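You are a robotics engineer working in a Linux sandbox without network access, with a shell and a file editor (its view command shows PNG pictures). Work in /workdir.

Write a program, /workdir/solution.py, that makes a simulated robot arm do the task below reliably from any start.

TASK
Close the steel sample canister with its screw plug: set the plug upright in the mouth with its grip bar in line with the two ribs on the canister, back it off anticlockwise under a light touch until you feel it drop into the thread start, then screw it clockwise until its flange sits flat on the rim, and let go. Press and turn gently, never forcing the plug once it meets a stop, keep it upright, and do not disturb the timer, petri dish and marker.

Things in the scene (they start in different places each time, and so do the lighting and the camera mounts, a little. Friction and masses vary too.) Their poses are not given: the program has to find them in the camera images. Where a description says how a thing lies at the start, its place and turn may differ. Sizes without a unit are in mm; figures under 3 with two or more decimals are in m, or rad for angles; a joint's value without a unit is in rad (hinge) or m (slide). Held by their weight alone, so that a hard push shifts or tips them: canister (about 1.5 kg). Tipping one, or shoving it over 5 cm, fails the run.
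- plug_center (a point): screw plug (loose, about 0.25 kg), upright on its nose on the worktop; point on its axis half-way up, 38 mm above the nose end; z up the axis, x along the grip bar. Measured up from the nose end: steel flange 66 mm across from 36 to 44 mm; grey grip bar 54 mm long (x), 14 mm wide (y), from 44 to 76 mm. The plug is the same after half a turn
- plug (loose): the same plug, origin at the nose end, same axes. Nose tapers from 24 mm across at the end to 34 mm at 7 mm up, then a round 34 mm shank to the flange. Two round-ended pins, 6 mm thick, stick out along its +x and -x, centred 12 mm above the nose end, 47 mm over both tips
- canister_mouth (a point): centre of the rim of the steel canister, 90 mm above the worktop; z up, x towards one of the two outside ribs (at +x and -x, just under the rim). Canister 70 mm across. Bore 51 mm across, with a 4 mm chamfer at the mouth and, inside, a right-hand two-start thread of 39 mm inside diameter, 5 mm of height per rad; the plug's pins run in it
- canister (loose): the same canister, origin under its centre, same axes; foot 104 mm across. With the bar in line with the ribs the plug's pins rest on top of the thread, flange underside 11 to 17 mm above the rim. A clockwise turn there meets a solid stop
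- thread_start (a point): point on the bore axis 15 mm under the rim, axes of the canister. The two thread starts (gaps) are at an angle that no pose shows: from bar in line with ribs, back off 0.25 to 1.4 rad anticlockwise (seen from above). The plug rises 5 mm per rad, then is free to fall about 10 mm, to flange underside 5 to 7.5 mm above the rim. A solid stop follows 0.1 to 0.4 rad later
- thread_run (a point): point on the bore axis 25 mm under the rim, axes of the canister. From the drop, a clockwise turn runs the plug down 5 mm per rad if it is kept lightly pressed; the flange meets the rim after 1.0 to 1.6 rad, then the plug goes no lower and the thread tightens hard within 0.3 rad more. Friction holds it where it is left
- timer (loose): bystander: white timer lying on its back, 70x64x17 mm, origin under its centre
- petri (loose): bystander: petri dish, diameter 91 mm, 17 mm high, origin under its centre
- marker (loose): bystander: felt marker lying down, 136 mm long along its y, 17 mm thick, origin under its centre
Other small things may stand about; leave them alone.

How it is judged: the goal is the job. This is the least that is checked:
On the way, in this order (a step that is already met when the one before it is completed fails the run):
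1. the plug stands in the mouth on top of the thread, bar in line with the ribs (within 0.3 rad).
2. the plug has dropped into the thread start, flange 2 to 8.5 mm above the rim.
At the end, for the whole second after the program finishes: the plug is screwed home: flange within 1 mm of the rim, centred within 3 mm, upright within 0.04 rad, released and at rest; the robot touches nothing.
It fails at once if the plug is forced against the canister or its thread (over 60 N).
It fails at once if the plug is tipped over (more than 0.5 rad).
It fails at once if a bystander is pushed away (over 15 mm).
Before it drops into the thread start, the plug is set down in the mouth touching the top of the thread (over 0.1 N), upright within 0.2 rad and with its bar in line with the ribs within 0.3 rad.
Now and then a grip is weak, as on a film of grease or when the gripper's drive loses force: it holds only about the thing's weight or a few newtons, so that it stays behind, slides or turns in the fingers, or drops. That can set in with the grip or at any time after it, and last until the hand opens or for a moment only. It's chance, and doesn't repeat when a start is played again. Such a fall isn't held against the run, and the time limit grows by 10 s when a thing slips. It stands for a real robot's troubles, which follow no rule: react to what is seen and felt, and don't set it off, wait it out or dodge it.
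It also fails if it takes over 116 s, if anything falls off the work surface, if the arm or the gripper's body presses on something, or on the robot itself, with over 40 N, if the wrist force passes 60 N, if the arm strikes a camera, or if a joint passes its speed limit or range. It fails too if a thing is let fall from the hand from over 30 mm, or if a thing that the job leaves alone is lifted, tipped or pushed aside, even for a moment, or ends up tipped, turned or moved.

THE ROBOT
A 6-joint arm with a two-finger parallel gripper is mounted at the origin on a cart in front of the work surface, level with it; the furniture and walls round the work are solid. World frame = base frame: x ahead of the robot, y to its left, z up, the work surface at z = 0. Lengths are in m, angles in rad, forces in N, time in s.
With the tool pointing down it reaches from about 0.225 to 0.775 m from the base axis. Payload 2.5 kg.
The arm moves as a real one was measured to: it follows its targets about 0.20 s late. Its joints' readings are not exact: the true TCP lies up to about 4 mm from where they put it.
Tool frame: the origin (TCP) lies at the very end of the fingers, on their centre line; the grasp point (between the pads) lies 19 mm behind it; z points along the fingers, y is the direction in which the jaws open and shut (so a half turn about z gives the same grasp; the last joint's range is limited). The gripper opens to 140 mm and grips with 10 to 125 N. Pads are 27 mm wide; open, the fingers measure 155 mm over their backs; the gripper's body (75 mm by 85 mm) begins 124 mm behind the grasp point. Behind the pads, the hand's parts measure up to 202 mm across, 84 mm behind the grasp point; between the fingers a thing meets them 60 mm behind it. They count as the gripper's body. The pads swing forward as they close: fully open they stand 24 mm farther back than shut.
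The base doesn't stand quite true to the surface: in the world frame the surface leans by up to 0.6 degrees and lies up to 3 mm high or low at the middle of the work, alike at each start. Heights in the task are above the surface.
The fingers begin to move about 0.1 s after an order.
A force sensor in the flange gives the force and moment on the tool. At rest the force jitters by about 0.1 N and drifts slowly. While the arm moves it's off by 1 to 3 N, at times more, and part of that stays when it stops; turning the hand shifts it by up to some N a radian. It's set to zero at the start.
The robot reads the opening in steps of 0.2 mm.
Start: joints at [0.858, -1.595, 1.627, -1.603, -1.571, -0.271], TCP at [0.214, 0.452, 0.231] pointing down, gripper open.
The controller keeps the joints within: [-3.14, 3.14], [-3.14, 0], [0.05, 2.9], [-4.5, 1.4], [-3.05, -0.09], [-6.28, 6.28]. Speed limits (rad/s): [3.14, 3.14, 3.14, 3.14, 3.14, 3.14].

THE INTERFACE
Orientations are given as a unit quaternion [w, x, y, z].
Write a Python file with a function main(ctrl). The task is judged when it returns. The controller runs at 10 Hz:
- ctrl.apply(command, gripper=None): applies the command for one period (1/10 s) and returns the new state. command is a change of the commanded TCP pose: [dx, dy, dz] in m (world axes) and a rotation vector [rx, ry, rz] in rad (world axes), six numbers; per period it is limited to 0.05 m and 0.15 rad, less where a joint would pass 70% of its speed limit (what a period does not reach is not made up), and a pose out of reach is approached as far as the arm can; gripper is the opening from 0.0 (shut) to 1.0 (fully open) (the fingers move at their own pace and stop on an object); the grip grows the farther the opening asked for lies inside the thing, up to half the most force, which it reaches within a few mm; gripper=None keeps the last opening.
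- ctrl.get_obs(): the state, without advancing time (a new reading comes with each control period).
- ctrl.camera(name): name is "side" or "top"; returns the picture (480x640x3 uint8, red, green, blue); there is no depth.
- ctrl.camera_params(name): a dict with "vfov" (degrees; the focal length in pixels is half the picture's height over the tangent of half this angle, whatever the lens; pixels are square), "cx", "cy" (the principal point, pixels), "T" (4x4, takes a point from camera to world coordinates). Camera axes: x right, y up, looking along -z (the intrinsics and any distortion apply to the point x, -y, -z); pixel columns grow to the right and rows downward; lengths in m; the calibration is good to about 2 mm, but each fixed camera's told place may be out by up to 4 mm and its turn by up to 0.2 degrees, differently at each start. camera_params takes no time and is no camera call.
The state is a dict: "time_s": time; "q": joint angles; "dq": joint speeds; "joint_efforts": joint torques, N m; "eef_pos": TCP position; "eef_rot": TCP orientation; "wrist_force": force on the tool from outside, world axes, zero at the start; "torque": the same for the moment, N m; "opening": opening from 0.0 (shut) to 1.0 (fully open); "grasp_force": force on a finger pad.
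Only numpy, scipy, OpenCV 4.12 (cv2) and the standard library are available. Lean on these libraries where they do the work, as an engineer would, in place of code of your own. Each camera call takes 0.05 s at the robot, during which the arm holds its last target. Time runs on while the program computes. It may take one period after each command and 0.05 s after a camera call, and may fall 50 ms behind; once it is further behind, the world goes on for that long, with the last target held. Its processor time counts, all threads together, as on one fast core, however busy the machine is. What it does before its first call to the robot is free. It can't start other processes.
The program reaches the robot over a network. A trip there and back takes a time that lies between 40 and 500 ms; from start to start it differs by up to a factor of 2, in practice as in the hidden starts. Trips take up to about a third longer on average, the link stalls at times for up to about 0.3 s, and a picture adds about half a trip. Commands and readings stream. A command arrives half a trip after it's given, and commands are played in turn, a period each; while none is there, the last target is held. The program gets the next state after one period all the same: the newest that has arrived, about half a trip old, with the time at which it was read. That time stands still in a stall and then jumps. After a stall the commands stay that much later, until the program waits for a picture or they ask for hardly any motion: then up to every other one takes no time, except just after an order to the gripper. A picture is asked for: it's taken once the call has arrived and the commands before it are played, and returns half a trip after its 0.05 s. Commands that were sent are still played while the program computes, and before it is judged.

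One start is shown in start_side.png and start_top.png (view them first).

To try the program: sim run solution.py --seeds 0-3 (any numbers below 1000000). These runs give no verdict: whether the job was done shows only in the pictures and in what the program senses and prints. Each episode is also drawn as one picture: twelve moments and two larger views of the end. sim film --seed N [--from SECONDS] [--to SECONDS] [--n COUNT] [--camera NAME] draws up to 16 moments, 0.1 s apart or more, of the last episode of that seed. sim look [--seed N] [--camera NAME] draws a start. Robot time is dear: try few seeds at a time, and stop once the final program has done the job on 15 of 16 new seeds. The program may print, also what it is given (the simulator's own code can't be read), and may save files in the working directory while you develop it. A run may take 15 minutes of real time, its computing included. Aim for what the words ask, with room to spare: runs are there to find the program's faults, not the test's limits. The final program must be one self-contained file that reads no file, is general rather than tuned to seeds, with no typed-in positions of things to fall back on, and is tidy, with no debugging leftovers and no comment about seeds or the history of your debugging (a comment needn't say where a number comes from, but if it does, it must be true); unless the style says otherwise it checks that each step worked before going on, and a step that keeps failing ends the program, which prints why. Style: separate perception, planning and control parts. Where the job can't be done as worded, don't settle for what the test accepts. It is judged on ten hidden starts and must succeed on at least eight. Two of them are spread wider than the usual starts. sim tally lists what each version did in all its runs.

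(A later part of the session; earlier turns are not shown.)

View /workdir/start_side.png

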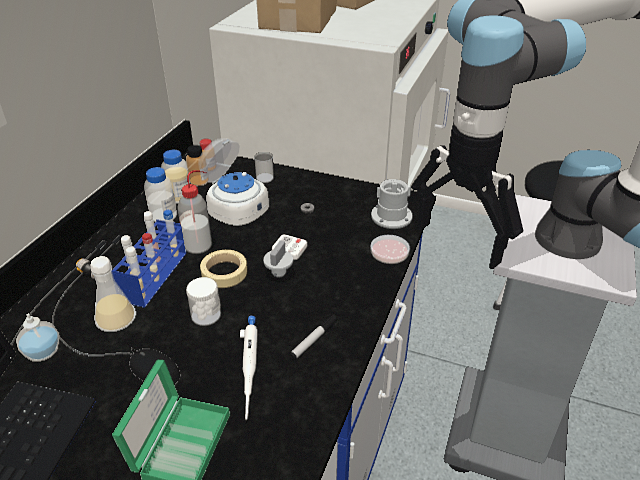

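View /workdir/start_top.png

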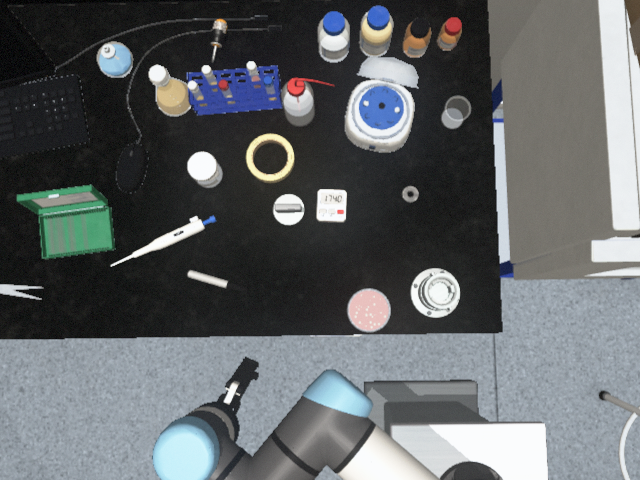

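```bash
cd /workdir; cat > e1_body.py <<'E'

import pickle,time
class Arm:
    def __init__(s,ctrl):
        s.c=ctrl;s.o=ctrl.get_obs();s.p=np.array(s.o['eef_pos']);q=s.o['eef_rot']
        s.R=Rotation.from_quat([*q[1:],q[0]]);x=s.R.apply([1,0,0]);s.yaw=np.arctan2(x[1],x[0]);s.log=[];s.tag='';s.pics=[]
    def step(s,p=None,yaw=None,g=None):
        p=s.p if p is None else np.array(p);yaw=s.yaw if yaw is None else yaw
        R=Rotation.from_euler('xz',[np.pi,yaw])
        s.o=s.c.apply(np.r_[p-s.p,(R*s.R.inv()).as_rotvec()],g);s.p=p;s.R=R;s.yaw=yaw
        s.log.append((s.tag,p.copy(),yaw,s.o))
    def move(s,p,yaw=None,v=.2,w=1.0,g=None):
        yaw=s.yaw if yaw is None else yaw;p0,y0=s.p,s.yaw;p=np.array(p)
        n=int(np.ceil(15*max(np.linalg.norm(p-p0)/v,abs(yaw-y0)/w)))+1
        for i in range(1,n+1):
            t=i/n;t=t*t*(3-2*t);s.step(p0+t*(p-p0),y0+t*(yaw-y0),g)
    def wait(s,n,g=None):
        for i in range(n): s.step(g=g)
    def pic(s,*names):
        for n in names: s.pics.append((s.tag,n,s.c.camera(n),s.p.copy(),s.yaw,s.c.get_obs()))
def main(ctrl):
    a=Arm(ctrl)
    try: run(ctrl,a)
    finally: pickle.dump((a.log,a.pics,{n:ctrl.camera_params(n) for n in('top','side')}),open('data/e_%d.pkl'%(time.time()*1000),'wb'))
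def run(ctrl,a):
    a.pic('top','side')
    vt=View(ctrl.camera_params('top'),a.pics[0][2]);vs=View(ctrl.camera_params('side'),a.pics[1][2])
    c=find_canister(vt,vs)[0];p=find_plug(vt,vs,c[4]-c[3])[0];rib=rib_direction((vt,vs),c[3:5])[0]
    P=p[3];C=c[3];yaw=rib+wrap_half_turn(p[5]-rib)
    print(P,C,yaw,rib)
    a.tag='go';a.move(P+[0,0,.13],yaw,g=.35);a.move(P+[0,0,.052],v=.1);a.wait(8);a.pic('top','side')
    a.tag='close'
    for g in np.linspace(.35,.05,20): a.step(g=g)
    a.wait(10);a.pic('top','side')
    a.tag='press';z0=a.p.copy();f0=a.o['wrist_force'][2]
    for i in range(6):
        a.step(a.p-[0,0,.0002]);a.wait(9)
        if a.o['wrist_force'][2]-f0>18: break
    a.tag='unpress'
    for i in range(8):
        a.step(a.p+[0,0,.0003]);a.wait(4)
    a.tag='lift';a.move(P+[0,0,.16],v=.1);a.wait(8);a.pic('top','side')
    a.tag='carry';a.move(C+[0,0,.16],rib);a.wait(8);a.pic('top','side')
    for d in (.7,.7,-1.4):
        a.tag='turn';a.move(a.p,a.yaw+d,w=.4);a.wait(8);a.pic('top','side')
    a.tag='down';f0=a.o['wrist_force'].copy()
    for i in range(250):
        a.step(a.p-[0,0,.0004 if a.p[2]>.128 else .0002])
        if np.linalg.norm(a.o['wrist_force']-f0)>5: break
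    a.wait(12);a.pic('top','side')
E
cat per.py e1_body.py > e1.py; sim run e1.py --seeds 0-1
cat > show.py <<'E'
import pickle,glob,sys,numpy as np
from scipy.spatial.transform import Rotation
np.set_printoptions(precision=2,suppress=True,linewidth=200)
log,pics,par=pickle.load(open(sorted(glob.glob('data/e_*.pkl'))[int(sys.argv[1])],'rb'))
st=int(sys.argv[2]);tags=sys.argv[3:]
for i,(tag,p,yaw,o) in enumerate(log):
    if i%st==0 and (not tags or tag in tags):
        q=o['eef_rot'];x=Rotation.from_quat([*q[1:],q[0]]).apply([1,0,0])
        print(tag,'%.2f'%o['time_s'],p*1e3,(o['eef_pos']-p)*1e3,'%.3f %.3f'%(yaw,(np.arctan2(x[1],x[0])-yaw+np.pi)%(2*np.pi)-np.pi),o['wrist_force'],(o['torque']*1e3).round().astype(int),'%.1f %.1f'%(o['opening']*140,o['grasp_force']))
E
python3 show.py 0 2
```

```text
seed 0: ran (56.93 s, 0.4 s of it while the program computed)
  peaks (forces smoothed over 0.04 s; joint_speed as a share of its limit): {'wrist_N': 7.34, 'joint_speed': 0.13}
  printed:
    [0.50679241 0.46096169 0.        ] [0.58124589 0.08522896 0.        ] 0.12165847356819004 -0.47123889803846897
seed 1: ran (60.48 s, 0.4 s of it while the program computed)
  peaks (forces smoothed over 0.04 s; joint_speed as a share of its limit): {'wrist_N': 9.63, 'joint_speed': 0.23}
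  printed:
    [0.53391048 0.37777553 0.        ] [0.5463725  0.22933582 0.        ] 1.7793696975346855 0.43633231299858233
seed 0 drawn, picture: /workdir/pics/film_18_0.png
seed 1 drawn, picture: /workdir/pics/film_18_1.png
2 run
go 1.68 [215.07 451.71 230.79] [-1.3   0.3   0.41] 1.132 -0.003 [-0.17  0.01 -0.18] [-3 -9 -1] 140.1 0.0
go 1.88 [224.76 449.47 227.73] [-10.99   2.53   3.46] 1.151 -0.022 [ 0.26 -0.03 -0.19] [ 0  3 -3] 140.1 0.0
go 2.07 [242.65 445.32 222.07] [-28.79   6.67   9.15] 1.188 -0.059 [-0.34  0.11  0.04] [ 3  0 -5] 140.1 0.0
go 2.27 [267.18 439.63 214.32] [-51.    11.84  16.16] 1.237 -0.103 [0.11 0.41 0.07] [28 25  5] 96.9 0.0
go 2.48 [296.78 432.77 204.96] [-71.78  16.71  22.76] 1.298 -0.146 [-0.23  0.19 -0.15] [ 7 39 18] 49.7 0.0
go 2.67 [329.89 425.09 194.49] [-87.98  20.56  27.9 ] 1.365 -0.179 [0.24 0.41 0.45] [14 25  2] 49.0 0.0
go 2.87 [364.96 416.95 183.41] [-100.54   23.56   31.84] 1.436 -0.204 [0.42 1.13 0.05] [ -3 -16   3] 49.0 0.0
go 3.08 [400.41 408.73 172.2 ] [-106.99   25.17   33.95] 1.508 -0.217 [ 0.18  0.57 -0.2 ] [ 6 14  3] 49.0 0.0
go 3.27 [434.7  400.78 161.36] [-110.4    26.03   35.04] 1.578 -0.224 [ 0.7   1.33 -0.3 ] [12  1  7] 49.0 0.0
go 3.48 [466.25 393.47 151.39] [-105.96   25.03   33.68] 1.642 -0.215 [1.55 1.65 0.01] [ 8 -5 -8] 49.0 0.0
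go 3.67 [493.51 387.14 142.77] [-99.5   23.54  31.64] 1.697 -0.202 [ 0.96  2.06 -0.46] [ 21 -22 -10] 49.0 0.0
go 3.88 [514.91 382.18 136.  ] [-85.16  20.15  27.09] 1.741 -0.173 [ 1.39  2.57 -0.63] [ 14 -30  -9] 49.0 0.0
go 4.08 [528.9  378.94 131.58] [-67.41  15.99  21.49] 1.769 -0.137 [ 1.82  2.97 -0.3 ] [  4 -37 -10] 49.0 0.0
go 4.28 [533.91 377.78 130.  ] [-44.73  10.59  14.26] 1.779 -0.091 [ 2.55  2.96 -0.12] [  5 -45 -10] 49.0 0.0
go 4.47 [533.91 377.78 125.03] [-23.51   5.54  12.46] 1.779 -0.048 [ 2.22  3.2  -0.21] [  0 -52 -32] 49.0 0.0
go 4.67 [533.91 377.78 112.39] [-7.91  1.85 20.15] 1.779 -0.016 [ 2.44  2.82 -0.3 ] [ 12 -61 -24] 49.0 0.0
go 4.88 [533.91 377.78  95.49] [-1.45  0.33 34.59] 1.779 -0.003 [2.5  3.34 0.48] [ 15 -49 -33] 49.0 0.0
go 5.08 [533.91 377.78  77.74] [-0.12  0.02 47.29] 1.779 -0.001 [2.01 3.46 0.35] [ 20 -13 -24] 49.0 0.0
go 5.28 [533.91 377.78  62.54] [ 0.09  0.06 51.06] 1.779 -0.000 [2.68 3.2  0.31] [ 20 -14 -36] 49.0 0.0
go 5.45 [533.91 377.78  53.31] [ 0.11  0.02 46.35] 1.779 -0.000 [2.28 3.1  0.07] [ 21  -8 -40] 49.0 0.0
go 5.67 [533.91 377.78  52.  ] [ 0.09  0.02 28.31] 1.779 0.000 [2.53 3.66 0.09] [ 21 -15 -29] 49.0 0.0
go 5.86 [533.91 377.78  52.  ] [ 0.05  0.01 14.22] 1.779 0.000 [ 2.36  3.12 -0.05] [ 16  -8 -37] 49.0 0.0
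go 6.08 [533.91 377.78  52.  ] [-0.02 -0.05  3.44] 1.779 -0.000 [2.49 3.13 0.3 ] [ 15 -33 -34] 49.0 0.0
go 6.27 [533.91 377.78  52.  ] [-0.06 -0.02  0.53] 1.779 0.000 [1.89 3.53 0.11] [ 14 -19 -20] 49.0 0.0
close 7.84 [533.91 377.78  52.  ] [ 0.03 -0.01  0.01] 1.779 0.000 [2.02 3.55 0.13] [ 22 -17 -36] 49.0 0.0
close 8.04 [533.91 377.78  52.  ] [-0.02 -0.01  0.  ] 1.779 0.000 [2.02 3.18 0.24] [ 14 -19 -23] 49.0 0.0
close 8.24 [533.91 377.78  52.  ] [ 0.02 -0.01  0.  ] 1.779 0.000 [1.96 3.35 0.22] [ 21 -15 -29] 49.0 0.0
close 8.44 [533.91 377.78  52.  ] [-0.01 -0.02 -0.01] 1.779 0.000 [1.93 3.59 0.19] [ 17 -21 -35] 46.8 0.0
close 8.64 [533.91 377.78  52.  ] [-0.03 -0.    0.01] 1.779 0.000 [2.02 3.39 0.23] [ 14 -27 -34] 42.4 0.0
close 8.84 [533.91 377.78  52.  ] [-0.01 -0.   -0.03] 1.779 0.000 [2.11 3.48 0.27] [ 18 -11 -25] 38.0 0.0
close 9.03 [533.91 377.78  52.  ] [ 0.04 -0.    0.03] 1.779 0.000 [2.32 3.23 0.17] [ 15 -22 -30] 33.6 0.0
close 9.22 [533.91 377.78  52.  ] [0.   0.01 0.  ] 1.779 0.000 [2.18 3.53 0.15] [ 17 -19 -28] 29.3 0.0
close 9.44 [533.91 377.78  52.  ] [ 0.02 -0.03  0.01] 1.779 -0.000 [1.87 3.48 0.14] [ 21 -24 -21] 24.7 0.0
close 9.62 [533.91 377.78  52.  ] [0.01 0.   0.04] 1.779 0.000 [2.1  3.4  0.31] [ 23 -25 -32] 20.3 0.0
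close 9.84 [533.91 377.78  52.  ] [ 0.03 -0.01  0.04] 1.779 -0.000 [2.04 3.51 0.35] [ 27 -29 -27] 15.9 0.0
close 10.03 [533.91 377.78  52.  ] [0.08 0.02 0.14] 1.779 -0.000 [1.69 3.27 1.76] [-59 115 -32] 12.7 33.7
close 10.24 [533.91 377.78  52.  ] [0.12 0.05 0.28] 1.779 0.000 [1.55 3.23 2.99] [-75 161 -40] 11.5 60.9
close 10.44 [533.91 377.78  52.  ] [0.12 0.06 0.27] 1.779 0.000 [1.7  3.16 3.07] [-73 163 -40] 11.5 60.9
close 10.64 [533.91 377.78  52.  ] [0.1  0.06 0.27] 1.779 0.000 [1.54 2.99 2.91] [-67 166 -33] 11.5 60.9
press 12.24 [533.91 377.78  51.8 ] [0.13 0.03 0.48] 1.779 0.000 [1.59 3.01 3.06] [-74 158 -33] 11.5 60.9
press 12.43 [533.91 377.78  51.8 ] [0.1  0.07 0.47] 1.779 0.000 [1.53 3.12 2.92] [-77 164 -39] 11.5 60.9
press 12.64 [533.91 377.78  51.8 ] [0.13 0.06 0.46] 1.779 0.000 [1.37 3.06 2.97] [-71 172 -34] 11.5 60.9
press 12.82 [533.91 377.78  51.8 ] [0.07 0.07 0.41] 1.779 0.000 [0.75 3.12 4.71] [-176  415  -34] 11.5 61.1
press 13.04 [533.91 377.78  51.8 ] [0.14 0.07 0.4 ] 1.779 0.000 [0.7  2.85 5.04] [-208  472  -31] 11.5 61.1
press 13.23 [533.91 377.78  51.6 ] [0.09 0.09 0.62] 1.779 0.000 [0.61 2.74 5.17] [-205  480  -41] 11.5 61.1
press 13.43 [533.91 377.78  51.6 ] [0.14 0.05 0.63] 1.779 0.000 [0.72 2.97 5.16] [-214  469  -34] 11.5 61.1
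press 13.64 [533.91 377.78  51.6 ] [0.15 0.07 0.61] 1.779 0.000 [0.67 2.81 5.06] [-206  483  -29] 11.5 61.1
press 13.84 [533.91 377.78  51.6 ] [0.17 0.12 0.6 ] 1.779 0.000 [0.19 2.56 6.46] [-288  672  -34] 11.5 61.3
press 14.04 [533.91 377.78  51.6 ] [0.19 0.11 0.6 ] 1.779 0.000 [0.36 2.67 6.95] [-291  629  -32] 11.5 61.3
press 14.24 [533.91 377.78  51.4 ] [0.22 0.1  0.81] 1.779 0.000 [0.22 2.92 6.84] [-289  636  -44] 11.5 61.3
press 14.43 [533.91 377.78  51.4 ] [0.18 0.12 0.78] 1.779 0.000 [0.45 2.62 6.74] [-287  637  -32] 11.5 61.3
press 14.64 [533.91 377.78  51.4 ] [0.18 0.11 0.76] 1.779 0.000 [0.12 2.79 6.97] [-288  641  -44] 11.5 61.3
press 14.84 [533.91 377.78  51.4 ] [0.26 0.09 0.71] 1.779 0.000 [0.14 2.61 8.39] [-324  687  -36] 11.5 61.5
press 15.04 [533.91 377.78  51.4 ] [0.26 0.14 0.73] 1.779 0.000 [0.05 2.61 8.66] [-343  771  -51] 11.5 61.5
press 15.23 [533.91 377.78  51.2 ] [0.18 0.13 0.71] 1.779 0.000 [1.59 3.52 2.43] [ 30  53 -38] 13.1 23.0
press 15.44 [533.91 377.78  51.2 ] [0.14 0.08 0.42] 1.779 0.000 [2.32 3.48 2.05] [ 61 -54 -38] 13.3 18.0
press 15.64 [533.91 377.78  51.2 ] [0.14 0.09 0.44] 1.779 0.000 [2.12 3.55 1.77] [ 60 -51 -28] 13.3 18.0
press 15.84 [533.91 377.78  51.2 ] [0.27 0.14 0.55] 1.779 0.000 [1.63 3.46 4.59] [ 31 142 -33] 11.5 62.6
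press 16.04 [533.91 377.78  51.2 ] [0.26 0.17 0.55] 1.779 0.000 [1.32 3.58 4.77] [  6 194 -35] 11.5 62.6
press 16.24 [533.91 377.78  51.  ] [0.24 0.18 0.71] 1.779 0.000 [1.23 3.51 5.24] [  1 213 -40] 11.5 62.6
press 16.44 [533.91 377.78  51.  ] [0.27 0.16 0.75] 1.779 0.000 [1.44 3.5  4.94] [ -7 214 -32] 11.5 62.6
press 16.63 [533.91 377.78  51.  ] [0.23 0.13 0.68] 1.779 0.000 [1.5  3.45 4.84] [-20 210 -34] 11.5 62.6
press 16.84 [533.91 377.78  51.  ] [0.31 0.18 0.74] 1.779 0.000 [0.78 3.15 6.67] [-103  433  -39] 11.5 62.9
press 17.03 [533.91 377.78  51.  ] [0.29 0.19 0.68] 1.779 0.000 [0.81 3.   7.19] [-120  484  -31] 11.5 62.9
press 17.23 [533.91 377.78  50.8 ] [0.25 0.21 0.85] 1.779 0.000 [0.68 3.06 7.39] [-122  487  -26] 11.5 62.9
press 17.43 [533.91 377.78  50.8 ] [0.32 0.17 0.91] 1.779 0.000 [0.57 3.27 7.32] [-134  489  -30] 11.5 62.9
press 17.64 [533.91 377.78  50.8 ] [0.29 0.22 0.92] 1.779 0.000 [0.68 3.16 7.1 ] [-137  488  -35] 11.5 62.9
press 17.83 [533.91 377.78  50.8 ] [0.3  0.21 0.88] 1.779 0.000 [-0.01  3.12  8.83] [-223  689  -38] 11.5 63.1
press 18.04 [533.91 377.78  50.8 ] [0.34 0.2  0.89] 1.779 0.000 [-0.08  2.93  9.2 ] [-240  725  -41] 11.5 63.1
unpress 18.24 [533.91 377.78  51.1 ] [0.36 0.2  0.56] 1.779 0.000 [-0.03  3.04  9.39] [-249  745  -38] 11.5 63.1
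unpress 18.44 [533.91 377.78  51.1 ] [0.35 0.21 0.6 ] 1.779 0.000 [-0.03  3.05  9.54] [-259  746  -38] 11.5 63.1
unpress 18.63 [533.91 377.78  51.1 ] [0.35 0.2  0.57] 1.779 0.000 [0.14 3.18 9.31] [-252  739  -40] 11.5 63.1
unpress 18.84 [533.91 377.78  51.4 ] [0.31 0.2  0.31] 1.779 0.000 [0.88 3.43 6.55] [-88 372 -30] 11.5 62.8
unpress 19.04 [533.91 377.78  51.4 ] [0.32 0.16 0.32] 1.779 0.000 [1.23 3.2  6.03] [-50 300 -32] 11.5 62.8
unpress 19.23 [533.91 377.78  51.7 ] [0.29 0.17 0.07] 1.779 0.000 [1.63 3.33 4.55] [  4 145 -22] 11.5 62.6
unpress 19.44 [533.91 377.78  51.7 ] [0.22 0.15 0.04] 1.779 0.000 [2.23 3.88 2.93] [104 -54 -29] 11.5 62.4
unpress 19.64 [533.91 377.78  51.7 ] [0.21 0.12 0.02] 1.779 0.000 [2.29 3.39 3.07] [121 -93 -34] 11.5 62.4
unpress 19.84 [533.91 377.78  52.  ] [ 0.18  0.07 -0.17] 1.779 0.000 [2.6  3.55 0.89] [ 160 -236  -24] 11.5 62.2
unpress 20.04 [533.91 377.78  52.  ] [ 0.13  0.08 -0.16] 1.779 0.000 [2.49 3.47 0.61] [ 150 -234  -34] 11.5 62.2
unpress 20.23 [533.91 377.78  52.3 ] [ 0.1   0.03 -0.47] 1.779 -0.000 [ 2.64  3.67 -0.01] [  99 -178  -19] 11.5 62.2
unpress 20.44 [533.91 377.78  52.3 ] [-0.07  0.   -0.43] 1.779 0.000 [ 2.5   3.44 -1.34] [  54 -107  -33] 11.5 62.0
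unpress 20.64 [533.91 377.78  52.3 ] [-0.07 -0.04 -0.42] 1.779 0.000 [ 2.44  3.46 -1.62] [  48 -105  -37] 11.5 62.0
unpress 20.84 [533.91 377.78  52.6 ] [-0.16 -0.09 -0.64] 1.779 0.000 [ 2.13  3.13 -2.36] [ 24 -27 -38] 11.5 61.8
unpress 21.03 [533.91 377.78  52.6 ] [-0.16 -0.08 -0.59] 1.779 0.000 [ 2.02  3.24 -2.55] [ 20 -27 -36] 11.5 61.8
unpress 21.24 [533.91 377.78  52.9 ] [-0.17 -0.09 -0.81] 1.779 -0.000 [ 2.45  3.08 -2.31] [ 23 -27 -37] 11.5 61.8
unpress 21.43 [533.91 377.78  52.9 ] [-0.18 -0.06 -0.61] 1.779 0.000 [ 1.97  3.3  -2.27] [ 26 -35 -39] 11.5 61.8
unpress 21.62 [533.91 377.78  52.9 ] [-0.16 -0.06 -0.55] 1.779 0.000 [ 2.14  3.14 -2.56] [ 32 -27 -36] 11.5 61.8
unpress 21.82 [533.91 377.78  53.2 ] [-0.15 -0.08 -0.69] 1.779 -0.000 [ 2.31  3.37 -2.27] [ 21 -26 -26] 11.5 61.8
unpress 22.04 [533.91 377.78  53.2 ] [-0.18 -0.09 -0.56] 1.779 -0.000 [ 2.35  3.39 -2.45] [ 21 -22 -29] 11.5 61.8
lift 22.23 [533.91 377.78  54.15] [-0.15 -0.09 -1.45] 1.779 0.000 [ 2.47  3.09 -2.26] [ 30 -22 -27] 11.5 61.8
lift 22.43 [533.91 377.78  61.11] [-0.15 -0.08 -8.21] 1.779 -0.000 [ 2.26  3.11 -2.33] [ 18 -22 -34] 11.5 61.8
lift 22.64 [533.91 377.78  73.34] [ -0.19  -0.08 -20.39] 1.779 0.000 [ 2.16  3.23 -2.25] [ 16 -25 -35] 11.5 61.8
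lift 22.84 [533.91 377.78  89.09] [ -0.21  -0.11 -34.84] 1.779 0.000 [ 2.45  3.48 -2.35] [ 24 -26 -35] 11.5 61.8
lift 23.04 [533.91 377.78 106.6 ] [ -0.21  -0.09 -46.16] 1.779 0.000 [ 2.12  3.49 -2.91] [ 32 -16 -27] 11.5 61.8
lift 23.24 [533.91 377.78 124.11] [ -0.19  -0.05 -52.31] 1.779 0.000 [ 2.38  3.15 -2.62] [ 20 -20 -34] 11.5 61.8
lift 23.42 [533.91 377.78 139.86] [ -0.1   -0.05 -54.99] 1.779 0.000 [ 2.4   3.55 -2.57] [ 14 -31 -40] 11.5 61.8
lift 23.64 [533.91 377.78 152.09] [ -0.04  -0.03 -48.1 ] 1.779 -0.000 [ 1.87  3.22 -2.7 ] [ 18 -18 -49] 11.5 61.8
lift 23.84 [533.91 377.78 159.05] [ -0.04  -0.01 -37.79] 1.779 0.000 [ 2.34  2.89 -2.48] [ 36 -30 -41] 11.5 61.8
lift 24.04 [533.91 377.78 160.  ] [ -0.03  -0.   -22.86] 1.779 0.000 [ 2.52  3.55 -2.6 ] [ 18 -18 -49] 11.5 61.8
lift 24.24 [533.91 377.78 160.  ] [ -0.04  -0.03 -10.33] 1.779 0.000 [ 2.37  3.08 -2.16] [ 15 -31 -37] 11.5 61.8
lift 24.44 [533.91 377.78 160.  ] [-0.06 -0.05 -2.86] 1.779 0.000 [ 2.34  3.31 -2.48] [ 29 -25 -21] 11.5 61.8
lift 24.62 [533.91 377.78 160.  ] [-0.1  -0.04 -0.69] 1.779 0.000 [ 2.28  3.6  -2.8 ] [  7 -14 -35] 11.5 61.8
carry 26.23 [533.99 376.88 160.  ] [-0.19  0.82 -0.23] 1.771 0.008 [ 2.7   3.1  -2.54] [ 32 -26 -38] 11.5 61.8
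carry 26.43 [534.54 370.25 160.  ] [-0.78  7.49 -0.25] 1.711 0.068 [ 2.49  3.2  -2.65] [ 23 -28 -32] 11.5 61.8
carry 26.62 [535.55 358.26 160.  ] [-1.77 19.42 -0.29] 1.603 0.176 [ 2.37  3.54 -2.53] [ 34 -35 -29] 11.5 61.8
carry 26.82 [536.89 342.25 160.  ] [-3.01 34.   -0.28] 1.458 0.308 [ 2.    3.52 -2.37] [ 70 -28 -19] 11.5 61.8
carry 27.03 [538.46 323.57 160.  ] [-4.02 46.19 -0.31] 1.289 0.418 [ 2.01  3.95 -1.83] [ 58  -9 -28] 11.5 61.8
carry 27.23 [540.14 303.56 160.  ] [-4.7  54.65 -0.26] 1.108 0.495 [ 1.92  2.88 -2.07] [ 55 -22 -26] 11.5 61.8
carry 27.43 [541.82 283.54 160.  ] [-5.1  59.86 -0.23] 0.927 0.542 [ 1.81  1.66 -1.98] [-21 -37 -14] 11.5 61.8
carry 27.63 [543.39 264.86 160.  ] [-5.13 60.71 -0.23] 0.758 0.550 [ 1.14  1.05 -2.74] [ 11 -19  -1] 11.5 61.8
carry 27.83 [544.73 248.85 160.  ] [-4.83 57.28 -0.21] 0.613 0.519 [ 0.24  0.44 -1.94] [ -1 -21  -2] 11.5 61.8
carry 28.03 [545.74 236.86 160.  ] [-4.18 49.42 -0.24] 0.504 0.448 [-0.48  0.19 -2.34] [-8 -8  5] 11.5 61.8
carry 28.23 [546.3  230.23 160.  ] [-3.24 38.09 -0.23] 0.444 0.346 [-1.18 -0.6  -1.9 ] [-25 -19   7] 11.5 61.8
carry 28.43 [546.37 229.34 160.  ] [-1.91 22.09 -0.2 ] 0.436 0.200 [-2.84 -1.41 -2.73] [-24 -13   1] 11.5 61.8
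carry 28.61 [546.37 229.34 160.  ] [-1.   10.97 -0.21] 0.436 0.100 [-3.01 -1.41 -2.16] [-41   0  -3] 11.5 61.8
carry 28.83 [546.37 229.34 160.  ] [-0.32  2.42 -0.23] 0.436 0.023 [-3.64 -0.81 -2.43] [-46  -4 -14] 11.5 61.8
carry 29.03 [546.37 229.34 160.  ] [-0.17  0.32 -0.21] 0.436 0.004 [-3.53 -0.74 -1.95] [-22  -9   5] 11.5 61.8
turn 30.61 [546.37 229.34 160.  ] [-0.15  0.   -0.28] 0.439 -0.003 [-3.76 -0.32 -2.16] [ -9 -11   0] 11.5 61.8
turn 30.80 [546.37 229.34 160.  ] [-0.14 -0.04 -0.24] 0.459 -0.022 [-3.6  -0.54 -2.33] [ -6 -16  -5] 11.5 61.8
turn 31.01 [546.37 229.34 160.  ] [-0.13 -0.04 -0.22] 0.495 -0.059 [-3.68 -0.58 -2.29] [-2 -5  0] 11.5 61.8
turn 31.21 [546.37 229.34 160.  ] [-0.12 -0.04 -0.23] 0.546 -0.104 [-3.68 -0.41 -2.41] [-6 -5  2] 11.5 61.8
turn 31.41 [546.37 229.34 160.  ] [-0.16 -0.02 -0.26] 0.607 -0.147 [-3.45 -1.13 -2.1 ] [ -4 -10  -6] 11.5 61.8
turn 31.61 [546.37 229.34 160.  ] [-0.14 -0.06 -0.22] 0.676 -0.182 [-3.75 -1.02 -2.18] [ 2 -7  4] 11.5 61.8
turn 31.80 [546.37 229.34 160.  ] [-0.14 -0.06 -0.27] 0.749 -0.209 [-3.43 -0.76 -2.36] [-1  0  1] 11.5 61.8
turn 32.00 [546.37 229.34 160.  ] [-0.14 -0.01 -0.2 ] 0.824 -0.224 [-2.83 -0.88 -2.25] [ -6 -19   6] 11.5 61.8
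turn 32.21 [546.37 229.34 160.  ] [-0.14 -0.03 -0.23] 0.897 -0.229 [-2.74 -0.89 -2.2 ] [-9 -3 -7] 11.5 61.8
turn 32.41 [546.37 229.34 160.  ] [-0.14 -0.05 -0.22] 0.966 -0.227 [-2.07 -0.16 -2.28] [ -9 -12   4] 11.5 61.8
turn 32.60 [546.37 229.34 160.  ] [-0.14 -0.04 -0.22] 1.027 -0.217 [-1.6  -0.86 -2.56] [  3 -10  -3] 11.5 61.8
turn 32.81 [546.37 229.34 160.  ] [-0.13 -0.01 -0.22] 1.077 -0.191 [-0.91 -0.02 -2.37] [ -3 -10   7] 11.5 61.8
turn 33.01 [546.37 229.34 160.  ] [-0.14 -0.03 -0.25] 1.114 -0.158 [-1.33  0.04 -2.01] [ -6 -25  15] 11.5 61.8
turn 33.21 [546.37 229.34 160.  ] [-0.13 -0.02 -0.22] 1.134 -0.116 [-0.49 -0.05 -2.13] [ 13 -23  16] 11.5 61.8
turn 33.41 [546.37 229.34 160.  ] [-0.14 -0.04 -0.25] 1.136 -0.068 [-0.28 -0.03 -2.4 ] [-12 -18   5] 11.5 61.8
turn 33.61 [546.37 229.34 160.  ] [-0.14 -0.02 -0.2 ] 1.136 -0.029 [-0.43  0.27 -2.13] [  8 -15  12] 11.5 61.8
turn 33.81 [546.37 229.34 160.  ] [-0.15  0.01 -0.19] 1.136 -0.008 [ 0.31  0.33 -2.48] [  6 -18   8] 11.5 61.8
turn 34.01 [546.37 229.34 160.  ] [-0.15 -0.03 -0.25] 1.136 -0.001 [ 0.17  0.2  -2.53] [ -4 -27   0] 11.5 61.8
turn 35.60 [546.37 229.34 160.  ] [-0.15 -0.04 -0.24] 1.139 -0.003 [ 0.28  0.3  -2.15] [ 13 -24   4] 11.5 61.8
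turn 35.79 [546.37 229.34 160.  ] [-0.15 -0.04 -0.24] 1.159 -0.022 [ 0.05  0.15 -2.27] [-10 -22  13] 11.5 61.8
turn 35.98 [546.37 229.34 160.  ] [-0.18 -0.04 -0.28] 1.195 -0.059 [ 0.28  0.46 -2.55] [ 13 -23   5] 11.5 61.8
turn 36.20 [546.37 229.34 160.  ] [-0.13 -0.04 -0.23] 1.246 -0.105 [-0.18  0.34 -2.4 ] [  5 -21   0] 11.5 61.8
turn 36.40 [546.37 229.34 160.  ] [-0.18 -0.01 -0.25] 1.307 -0.148 [ 0.24  0.19 -2.16] [ 13 -21   3] 11.5 61.8
turn 36.60 [546.37 229.34 160.  ] [-0.13 -0.04 -0.2 ] 1.376 -0.182 [ 0.37  0.32 -2.32] [ -4 -25  -4] 11.5 61.8
turn 36.80 [546.37 229.34 160.  ] [-0.16 -0.04 -0.23] 1.449 -0.206 [ 0.31  0.71 -2.63] [  3 -14   9] 11.5 61.8
turn 37.00 [546.37 229.34 160.  ] [-0.13 -0.03 -0.22] 1.524 -0.222 [ 0.77  0.72 -2.15] [ 16 -27  -2] 11.5 61.8
turn 37.20 [546.37 229.34 160.  ] [-0.14 -0.04 -0.25] 1.597 -0.229 [ 1.51  1.42 -2.67] [ 16 -40   6] 11.5 61.8
turn 37.40 [546.37 229.34 160.  ] [-0.15 -0.03 -0.22] 1.666 -0.226 [ 1.8   2.2  -2.25] [ 10 -37  -5] 11.5 61.8
turn 37.60 [546.37 229.34 160.  ] [-0.15 -0.06 -0.25] 1.727 -0.214 [ 1.8   2.3  -2.19] [ 15 -27  -8] 11.5 61.8
turn 37.80 [546.37 229.34 160.  ] [-0.12 -0.03 -0.19] 1.777 -0.191 [ 1.93  2.68 -2.13] [ 19 -27 -18] 11.5 61.8
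turn 37.99 [546.37 229.34 160.  ] [-0.14 -0.03 -0.24] 1.814 -0.161 [ 2.16  2.82 -2.61] [ 15 -30 -20] 11.5 61.8
turn 38.20 [546.37 229.34 160.  ] [-0.13  0.01 -0.21] 1.834 -0.116 [ 2.65  3.25 -2.61] [ 21 -32 -33] 11.5 61.8
turn 38.40 [546.37 229.34 160.  ] [-0.16 -0.02 -0.23] 1.836 -0.068 [ 2.38  3.04 -2.43] [ 28 -32 -18] 11.5 61.8
turn 38.60 [546.37 229.34 160.  ] [-0.13 -0.04 -0.2 ] 1.836 -0.029 [ 2.32  3.9  -2.37] [ 11 -28 -36] 11.5 61.8
turn 38.80 [546.37 229.34 160.  ] [-0.16 -0.05 -0.23] 1.836 -0.008 [ 2.69  3.77 -1.94] [ 28 -32 -39] 11.5 61.8
turn 39.00 [546.37 229.34 160.  ] [-0.12 -0.06 -0.23] 1.836 -0.001 [ 2.65  4.05 -2.08] [ 23 -24 -44] 11.5 61.8
turn 40.62 [546.37 229.34 160.  ] [-0.1  -0.05 -0.18] 1.835 0.001 [ 2.55  4.05 -2.03] [ 27 -30 -42] 11.5 61.8
turn 40.82 [546.37 229.34 160.  ] [-0.14 -0.04 -0.26] 1.824 0.012 [ 2.37  3.95 -2.06] [ 14 -31 -45] 11.5 61.8
turn 41.02 [546.37 229.34 160.  ] [-0.16 -0.03 -0.25] 1.803 0.034 [ 2.22  4.22 -2.  ] [ 24 -30 -40] 11.5 61.8
turn 41.22 [546.37 229.34 160.  ] [-0.15 -0.01 -0.24] 1.772 0.062 [ 2.71  3.88 -2.36] [ 29 -21 -38] 11.5 61.8
turn 41.41 [546.37 229.34 160.  ] [-0.14 -0.03 -0.22] 1.733 0.091 [ 2.32  3.81 -2.13] [ 23 -30 -35] 11.5 61.8
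turn 41.62 [546.37 229.34 160.  ] [-0.13 -0.02 -0.22] 1.686 0.116 [ 2.17  3.79 -2.47] [ 23 -22 -26] 11.5 61.8
turn 41.82 [546.37 229.34 160.  ] [-0.16 -0.04 -0.24] 1.632 0.140 [ 2.03  3.26 -1.92] [ 26 -20 -29] 11.5 61.8
turn 42.02 [546.37 229.34 160.  ] [-0.15 -0.04 -0.2 ] 1.572 0.161 [ 1.94  3.55 -2.33] [ 31 -31 -32] 11.5 61.8
turn 42.22 [546.37 229.34 160.  ] [-0.14 -0.03 -0.2 ] 1.507 0.181 [ 1.92  3.07 -2.24] [ 22 -28 -16] 11.5 61.8
turn 42.42 [546.37 229.34 160.  ] [-0.16 -0.04 -0.22] 1.438 0.198 [ 1.73  2.87 -2.42] [ 17 -30 -19] 11.5 61.8
turn 42.60 [546.37 229.34 160.  ] [-0.14 -0.03 -0.22] 1.366 0.218 [ 1.68  2.51 -2.32] [  8 -27 -21] 11.5 61.8
turn 42.82 [546.37 229.34 160.  ] [-0.16 -0.04 -0.22] 1.291 0.225 [ 1.68  1.99 -2.32] [ 17 -30 -17] 11.5 61.8
turn 43.01 [546.37 229.34 160.  ] [-0.14 -0.04 -0.21] 1.214 0.236 [ 1.39  1.49 -2.3 ] [ 24 -30  -8] 11.5 61.8
turn 43.22 [546.37 229.34 160.  ] [-0.18 -0.03 -0.26] 1.136 0.239 [ 0.81  1.63 -2.25] [ 10 -18  -6] 11.5 61.8
turn 43.42 [546.37 229.34 160.  ] [-0.14 -0.05 -0.22] 1.059 0.242 [ 0.93  0.84 -2.31] [ 14 -24  -3] 11.5 61.8
turn 43.62 [546.37 229.34 160.  ] [-0.14 -0.04 -0.22] 0.982 0.242 [ 0.43  0.67 -2.14] [  4 -28   2] 11.5 61.8
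turn 43.82 [546.37 229.34 160.  ] [-0.12 -0.05 -0.2 ] 0.907 0.240 [ 0.67  0.32 -2.1 ] [ -1 -33  -1] 11.5 61.8
turn 44.02 [546.37 229.34 160.  ] [-0.13 -0.03 -0.21] 0.834 0.235 [-0.31  0.23 -1.96] [  3 -27  10] 11.5 61.8
turn 44.22 [546.37 229.34 160.  ] [-0.12 -0.07 -0.21] 0.765 0.227 [-0.59 -0.39 -2.22] [  3 -19  13] 11.5 61.8
turn 44.42 [546.37 229.34 160.  ] [-0.17 -0.02 -0.25] 0.700 0.217 [-1.16 -0.09 -2.14] [ 10 -17   9] 11.5 61.8
turn 44.62 [546.37 229.34 160.  ] [-0.15 -0.05 -0.27] 0.641 0.204 [-1.3  -0.48 -2.21] [  2 -18  -3] 11.5 61.8
turn 44.82 [546.37 229.34 160.  ] [-0.15 -0.06 -0.25] 0.587 0.188 [-1.52 -1.02 -2.35] [ -2 -30  11] 11.5 61.8
turn 45.02 [546.37 229.34 160.  ] [-0.11 -0.02 -0.22] 0.540 0.170 [-1.91 -0.87 -2.23] [ -1 -16  -7] 11.5 61.8
turn 45.21 [546.37 229.34 160.  ] [-0.13 -0.05 -0.19] 0.501 0.151 [-2.7  -0.74 -2.14] [ -1 -25   2] 11.5 61.8
turn 45.42 [546.37 229.34 160.  ] [-0.15 -0.04 -0.26] 0.470 0.125 [-2.6  -1.04 -1.99] [ -1 -14   3] 11.5 61.8
turn 45.62 [546.37 229.34 160.  ] [-0.12 -0.04 -0.22] 0.449 0.099 [-3.22 -1.05 -2.21] [ 0 -4  0] 11.5 61.8
turn 45.80 [546.37 229.34 160.  ] [-0.12 -0.06 -0.21] 0.438 0.073 [-3.43 -1.1  -2.5 ] [-7 -8  6] 11.5 61.8
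turn 46.02 [546.37 229.34 160.  ] [-0.14 -0.04 -0.25] 0.436 0.039 [-3.76 -1.03 -2.5 ] [4 0 6] 11.5 61.8
turn 46.21 [546.37 229.34 160.  ] [-0.15 -0.04 -0.26] 0.436 0.017 [-3.88 -1.2  -2.44] [-5 -8 -7] 11.5 61.8
turn 46.42 [546.37 229.34 160.  ] [-0.11 -0.04 -0.2 ] 0.436 0.004 [-4.03 -0.74 -2.15] [-10  -5  -8] 11.5 61.8
turn 46.61 [546.37 229.34 160.  ] [-0.14 -0.04 -0.21] 0.436 0.001 [-3.92 -1.13 -1.91] [ -6 -18 -11] 11.5 61.8
down 48.19 [546.37 229.34 159.6 ] [-0.14 -0.01  0.15] 0.436 0.000 [-3.89 -1.   -2.13] [  5 -14 -15] 11.5 61.8
down 48.39 [546.37 229.34 158.8 ] [-0.14 -0.05  0.97] 0.436 -0.000 [-3.99 -0.81 -2.26] [  2  -8 -13] 11.5 61.8
down 48.59 [546.37 229.34 158.  ] [-0.12 -0.06  1.79] 0.436 -0.000 [-3.75 -0.94 -1.84] [-11  -6 -17] 11.5 61.8
down 48.79 [546.37 229.34 157.2 ] [-0.13 -0.03  2.14] 0.436 0.000 [-3.71 -1.16 -1.96] [-18  -5  -6] 11.5 61.8
down 48.98 [546.37 229.34 156.4 ] [-0.13 -0.04  2.31] 0.436 0.000 [-3.71 -1.04 -1.76] [ 3 -7  1] 11.5 61.8
down 49.17 [546.37 229.34 155.6 ] [-0.14 -0.02  2.34] 0.436 -0.000 [-3.66 -1.02 -1.91] [-19 -25  -9] 11.5 61.8
down 49.39 [546.37 229.34 154.8 ] [-0.15 -0.02  2.27] 0.436 0.000 [-3.72 -1.4  -2.09] [-17 -10  -4] 11.5 61.8
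down 49.59 [546.37 229.34 154.  ] [-0.14 -0.03  2.28] 0.436 0.000 [-3.87 -1.31 -2.16] [-19 -15 -15] 11.5 61.8
down 49.78 [546.37 229.34 153.2 ] [-0.16 -0.03  2.31] 0.436 0.000 [-3.58 -1.55 -1.84] [-11 -12  -8] 11.5 61.8
down 49.98 [546.37 229.34 152.4 ] [-0.13 -0.06  2.35] 0.436 -0.000 [-3.91 -1.23 -1.85] [-15  -5  -9] 11.5 61.8
down 50.19 [546.37 229.34 151.6 ] [-0.14 -0.03  2.28] 0.436 0.000 [-4.   -1.37 -1.78] [ -1 -15  -7] 11.5 61.8
down 50.38 [546.37 229.34 150.8 ] [-0.15 -0.01  2.34] 0.436 -0.000 [-3.99 -1.3  -1.62] [-12 -15  -8] 11.5 61.8
down 50.58 [546.37 229.34 150.  ] [-0.16 -0.04  2.3 ] 0.436 -0.000 [-3.9  -1.29 -1.62] [-13 -25  -6] 11.5 61.8
down 50.79 [546.37 229.34 149.2 ] [-0.13 -0.03  2.28] 0.436 0.000 [-3.81 -1.21 -1.64] [ -7 -18 -16] 11.5 61.8
down 50.98 [546.37 229.34 148.4 ] [-0.14 -0.01  2.33] 0.436 0.000 [-3.81 -1.12 -1.63] [  0  -9 -16] 11.5 61.8
down 51.19 [546.37 229.34 147.6 ] [-0.13 -0.03  2.28] 0.436 0.000 [-3.46 -1.02 -1.84] [  0 -16  -8] 11.5 61.8
down 51.39 [546.37 229.34 146.8 ] [-0.14 -0.05  2.28] 0.436 0.000 [-3.83 -1.09 -1.88] [  5 -20  -1] 11.5 61.8
down 51.59 [546.37 229.34 146.  ] [-0.16 -0.02  2.28] 0.436 0.000 [-3.88 -1.09 -2.05] [  4 -21 -13] 11.5 61.8
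down 51.79 [546.37 229.34 145.2 ] [-0.16 -0.04  2.27] 0.436 0.000 [-4.03 -0.91 -1.86] [  0  -5 -12] 11.5 61.8
down 51.98 [546.37 229.34 144.4 ] [-0.17 -0.03  2.29] 0.436 0.000 [-3.69 -1.11 -1.79] [ -4 -10  -2] 11.5 61.8
down 52.19 [546.37 229.34 143.6 ] [-0.18 -0.04  2.28] 0.436 0.000 [-3.82 -1.12 -1.78] [  1 -11  -9] 11.5 61.8
down 52.38 [546.37 229.34 142.8 ] [-0.17 -0.04  2.32] 0.436 0.000 [-3.53 -1.14 -2.12] [  0 -11 -25] 11.5 61.8
down 52.59 [546.37 229.34 142.  ] [-0.16 -0.05  2.25] 0.436 0.000 [-3.8  -1.28 -1.86] [ -2 -19 -17] 11.5 61.8
down 52.79 [546.37 229.34 141.2 ] [-0.14 -0.04  2.28] 0.436 -0.000 [-3.94 -1.13 -2.09] [ -8 -14 -16] 11.5 61.8
down 52.99 [546.37 229.34 140.4 ] [-0.15 -0.03  2.3 ] 0.436 0.000 [-3.82 -0.89 -1.84] [ -8 -12  -8] 11.5 61.8
down 53.19 [546.37 229.34 139.6 ] [-0.14 -0.04  2.31] 0.436 -0.000 [-3.7  -1.07 -1.95] [  3 -22  -3] 11.5 61.8
down 53.39 [546.37 229.34 138.8 ] [-0.15 -0.05  2.27] 0.436 0.000 [-3.84 -1.22 -2.  ] [  4 -16 -17] 11.5 61.8
down 53.58 [546.37 229.34 138.  ] [-0.15 -0.05  2.3 ] 0.436 0.000 [-4.   -1.04 -1.86] [ -7 -12  -8] 11.5 61.8
down 53.79 [546.37 229.34 137.2 ] [-0.15 -0.05  2.28] 0.436 -0.000 [-4.1  -1.06 -1.92] [ -7 -10  -3] 11.5 61.8
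down 53.98 [546.37 229.34 136.4 ] [-0.12 -0.04  2.32] 0.436 0.000 [-4.   -1.06 -1.79] [-10   5  -8] 11.5 61.8
down 54.18 [546.37 229.34 135.6 ] [-0.14 -0.02  2.33] 0.436 -0.000 [-3.82 -1.25 -2.21] [-13  -1 -10] 11.5 61.8
down 54.37 [546.37 229.34 134.8 ] [-0.16 -0.02  2.35] 0.436 0.000 [-4.15 -1.12 -2.07] [-12 -15 -15] 11.5 61.8
down 54.59 [546.37 229.34 134.  ] [-0.15 -0.06  2.28] 0.436 -0.000 [-3.88 -1.02 -2.02] [ -7  -8 -14] 11.5 61.8
down 54.79 [546.37 229.34 133.2 ] [-0.15 -0.04  2.28] 0.436 0.000 [-3.8  -1.07 -2.16] [ -8  -5 -17] 11.5 61.8
down 54.99 [546.37 229.34 132.4 ] [-0.16 -0.03  2.29] 0.436 -0.000 [-3.79 -0.92 -2.01] [ -1 -15  -5] 11.5 61.8
down 55.19 [546.37 229.34 131.6 ] [-0.14 -0.01  2.28] 0.436 0.000 [-3.89 -0.54 -2.2 ] [ -1 -13  -8] 11.5 61.8
down 55.39 [546.37 229.34 130.8 ] [-0.15 -0.05  2.31] 0.436 -0.000 [-3.86 -0.75 -2.16] [ -1 -14  -2] 11.5 61.8
down 55.59 [546.37 229.34 130.  ] [-0.14 -0.05  2.29] 0.436 0.000 [-3.68 -0.98 -1.94] [ -6 -18  -2] 11.5 61.8
down 55.79 [546.37 229.34 129.2 ] [-0.16 -0.01  2.27] 0.436 0.000 [-3.69 -1.05 -2.1 ] [ -8 -14  -9] 11.5 61.8
down 55.98 [546.37 229.34 128.4 ] [-0.04 -0.05  2.43] 0.436 0.000 [-3.19 -0.84 -1.2 ] [  -9 -173   -5] 11.5 61.9
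down 56.19 [546.37 229.34 127.8 ] [ 0.23 -0.03  2.43] 0.436 -0.000 [-2.28 -0.67  1.  ] [  -9 -541    0] 11.5 62.1
down 56.39 [546.37 229.34 127.4 ] [ 0.49 -0.05  2.28] 0.436 -0.000 [-1.27 -0.88  2.52] [ -38 -907   12] 11.5 62.4
down 56.59 [546.37 229.34 127.4 ] [ 0.78 -0.08  1.74] 0.436 -0.000 [ 0.07 -1.2   4.82] [ -106 -1259     9] 11.5 62.6
down 56.79 [546.37 229.34 127.4 ] [ 0.98 -0.04  1.33] 0.436 -0.000 [ 1.02 -1.31  5.06] [ -162 -1693    21] 11.5 62.6
down 56.99 [546.37 229.34 127.4 ] [ 0.87 -0.08  0.83] 0.436 -0.000 [ 0.13 -1.47  4.67] [ -237 -1435    33] 11.5 62.6
down 57.18 [546.37 229.34 127.4 ] [ 0.68 -0.04  0.55] 0.436 -0.000 [-0.24 -0.95  2.56] [ -105 -1316     0] 11.5 62.4
down 57.39 [546.37 229.34 127.4 ] [ 0.67 -0.09  0.46] 0.436 -0.000 [-0.11 -1.07  1.88] [  -99 -1305    12] 11.5 62.4
down 57.59 [546.37 229.34 127.4 ] [ 0.65 -0.05  0.46] 0.436 -0.000 [-0.23 -1.05  1.94] [  -86 -1309    18] 11.5 62.4
```

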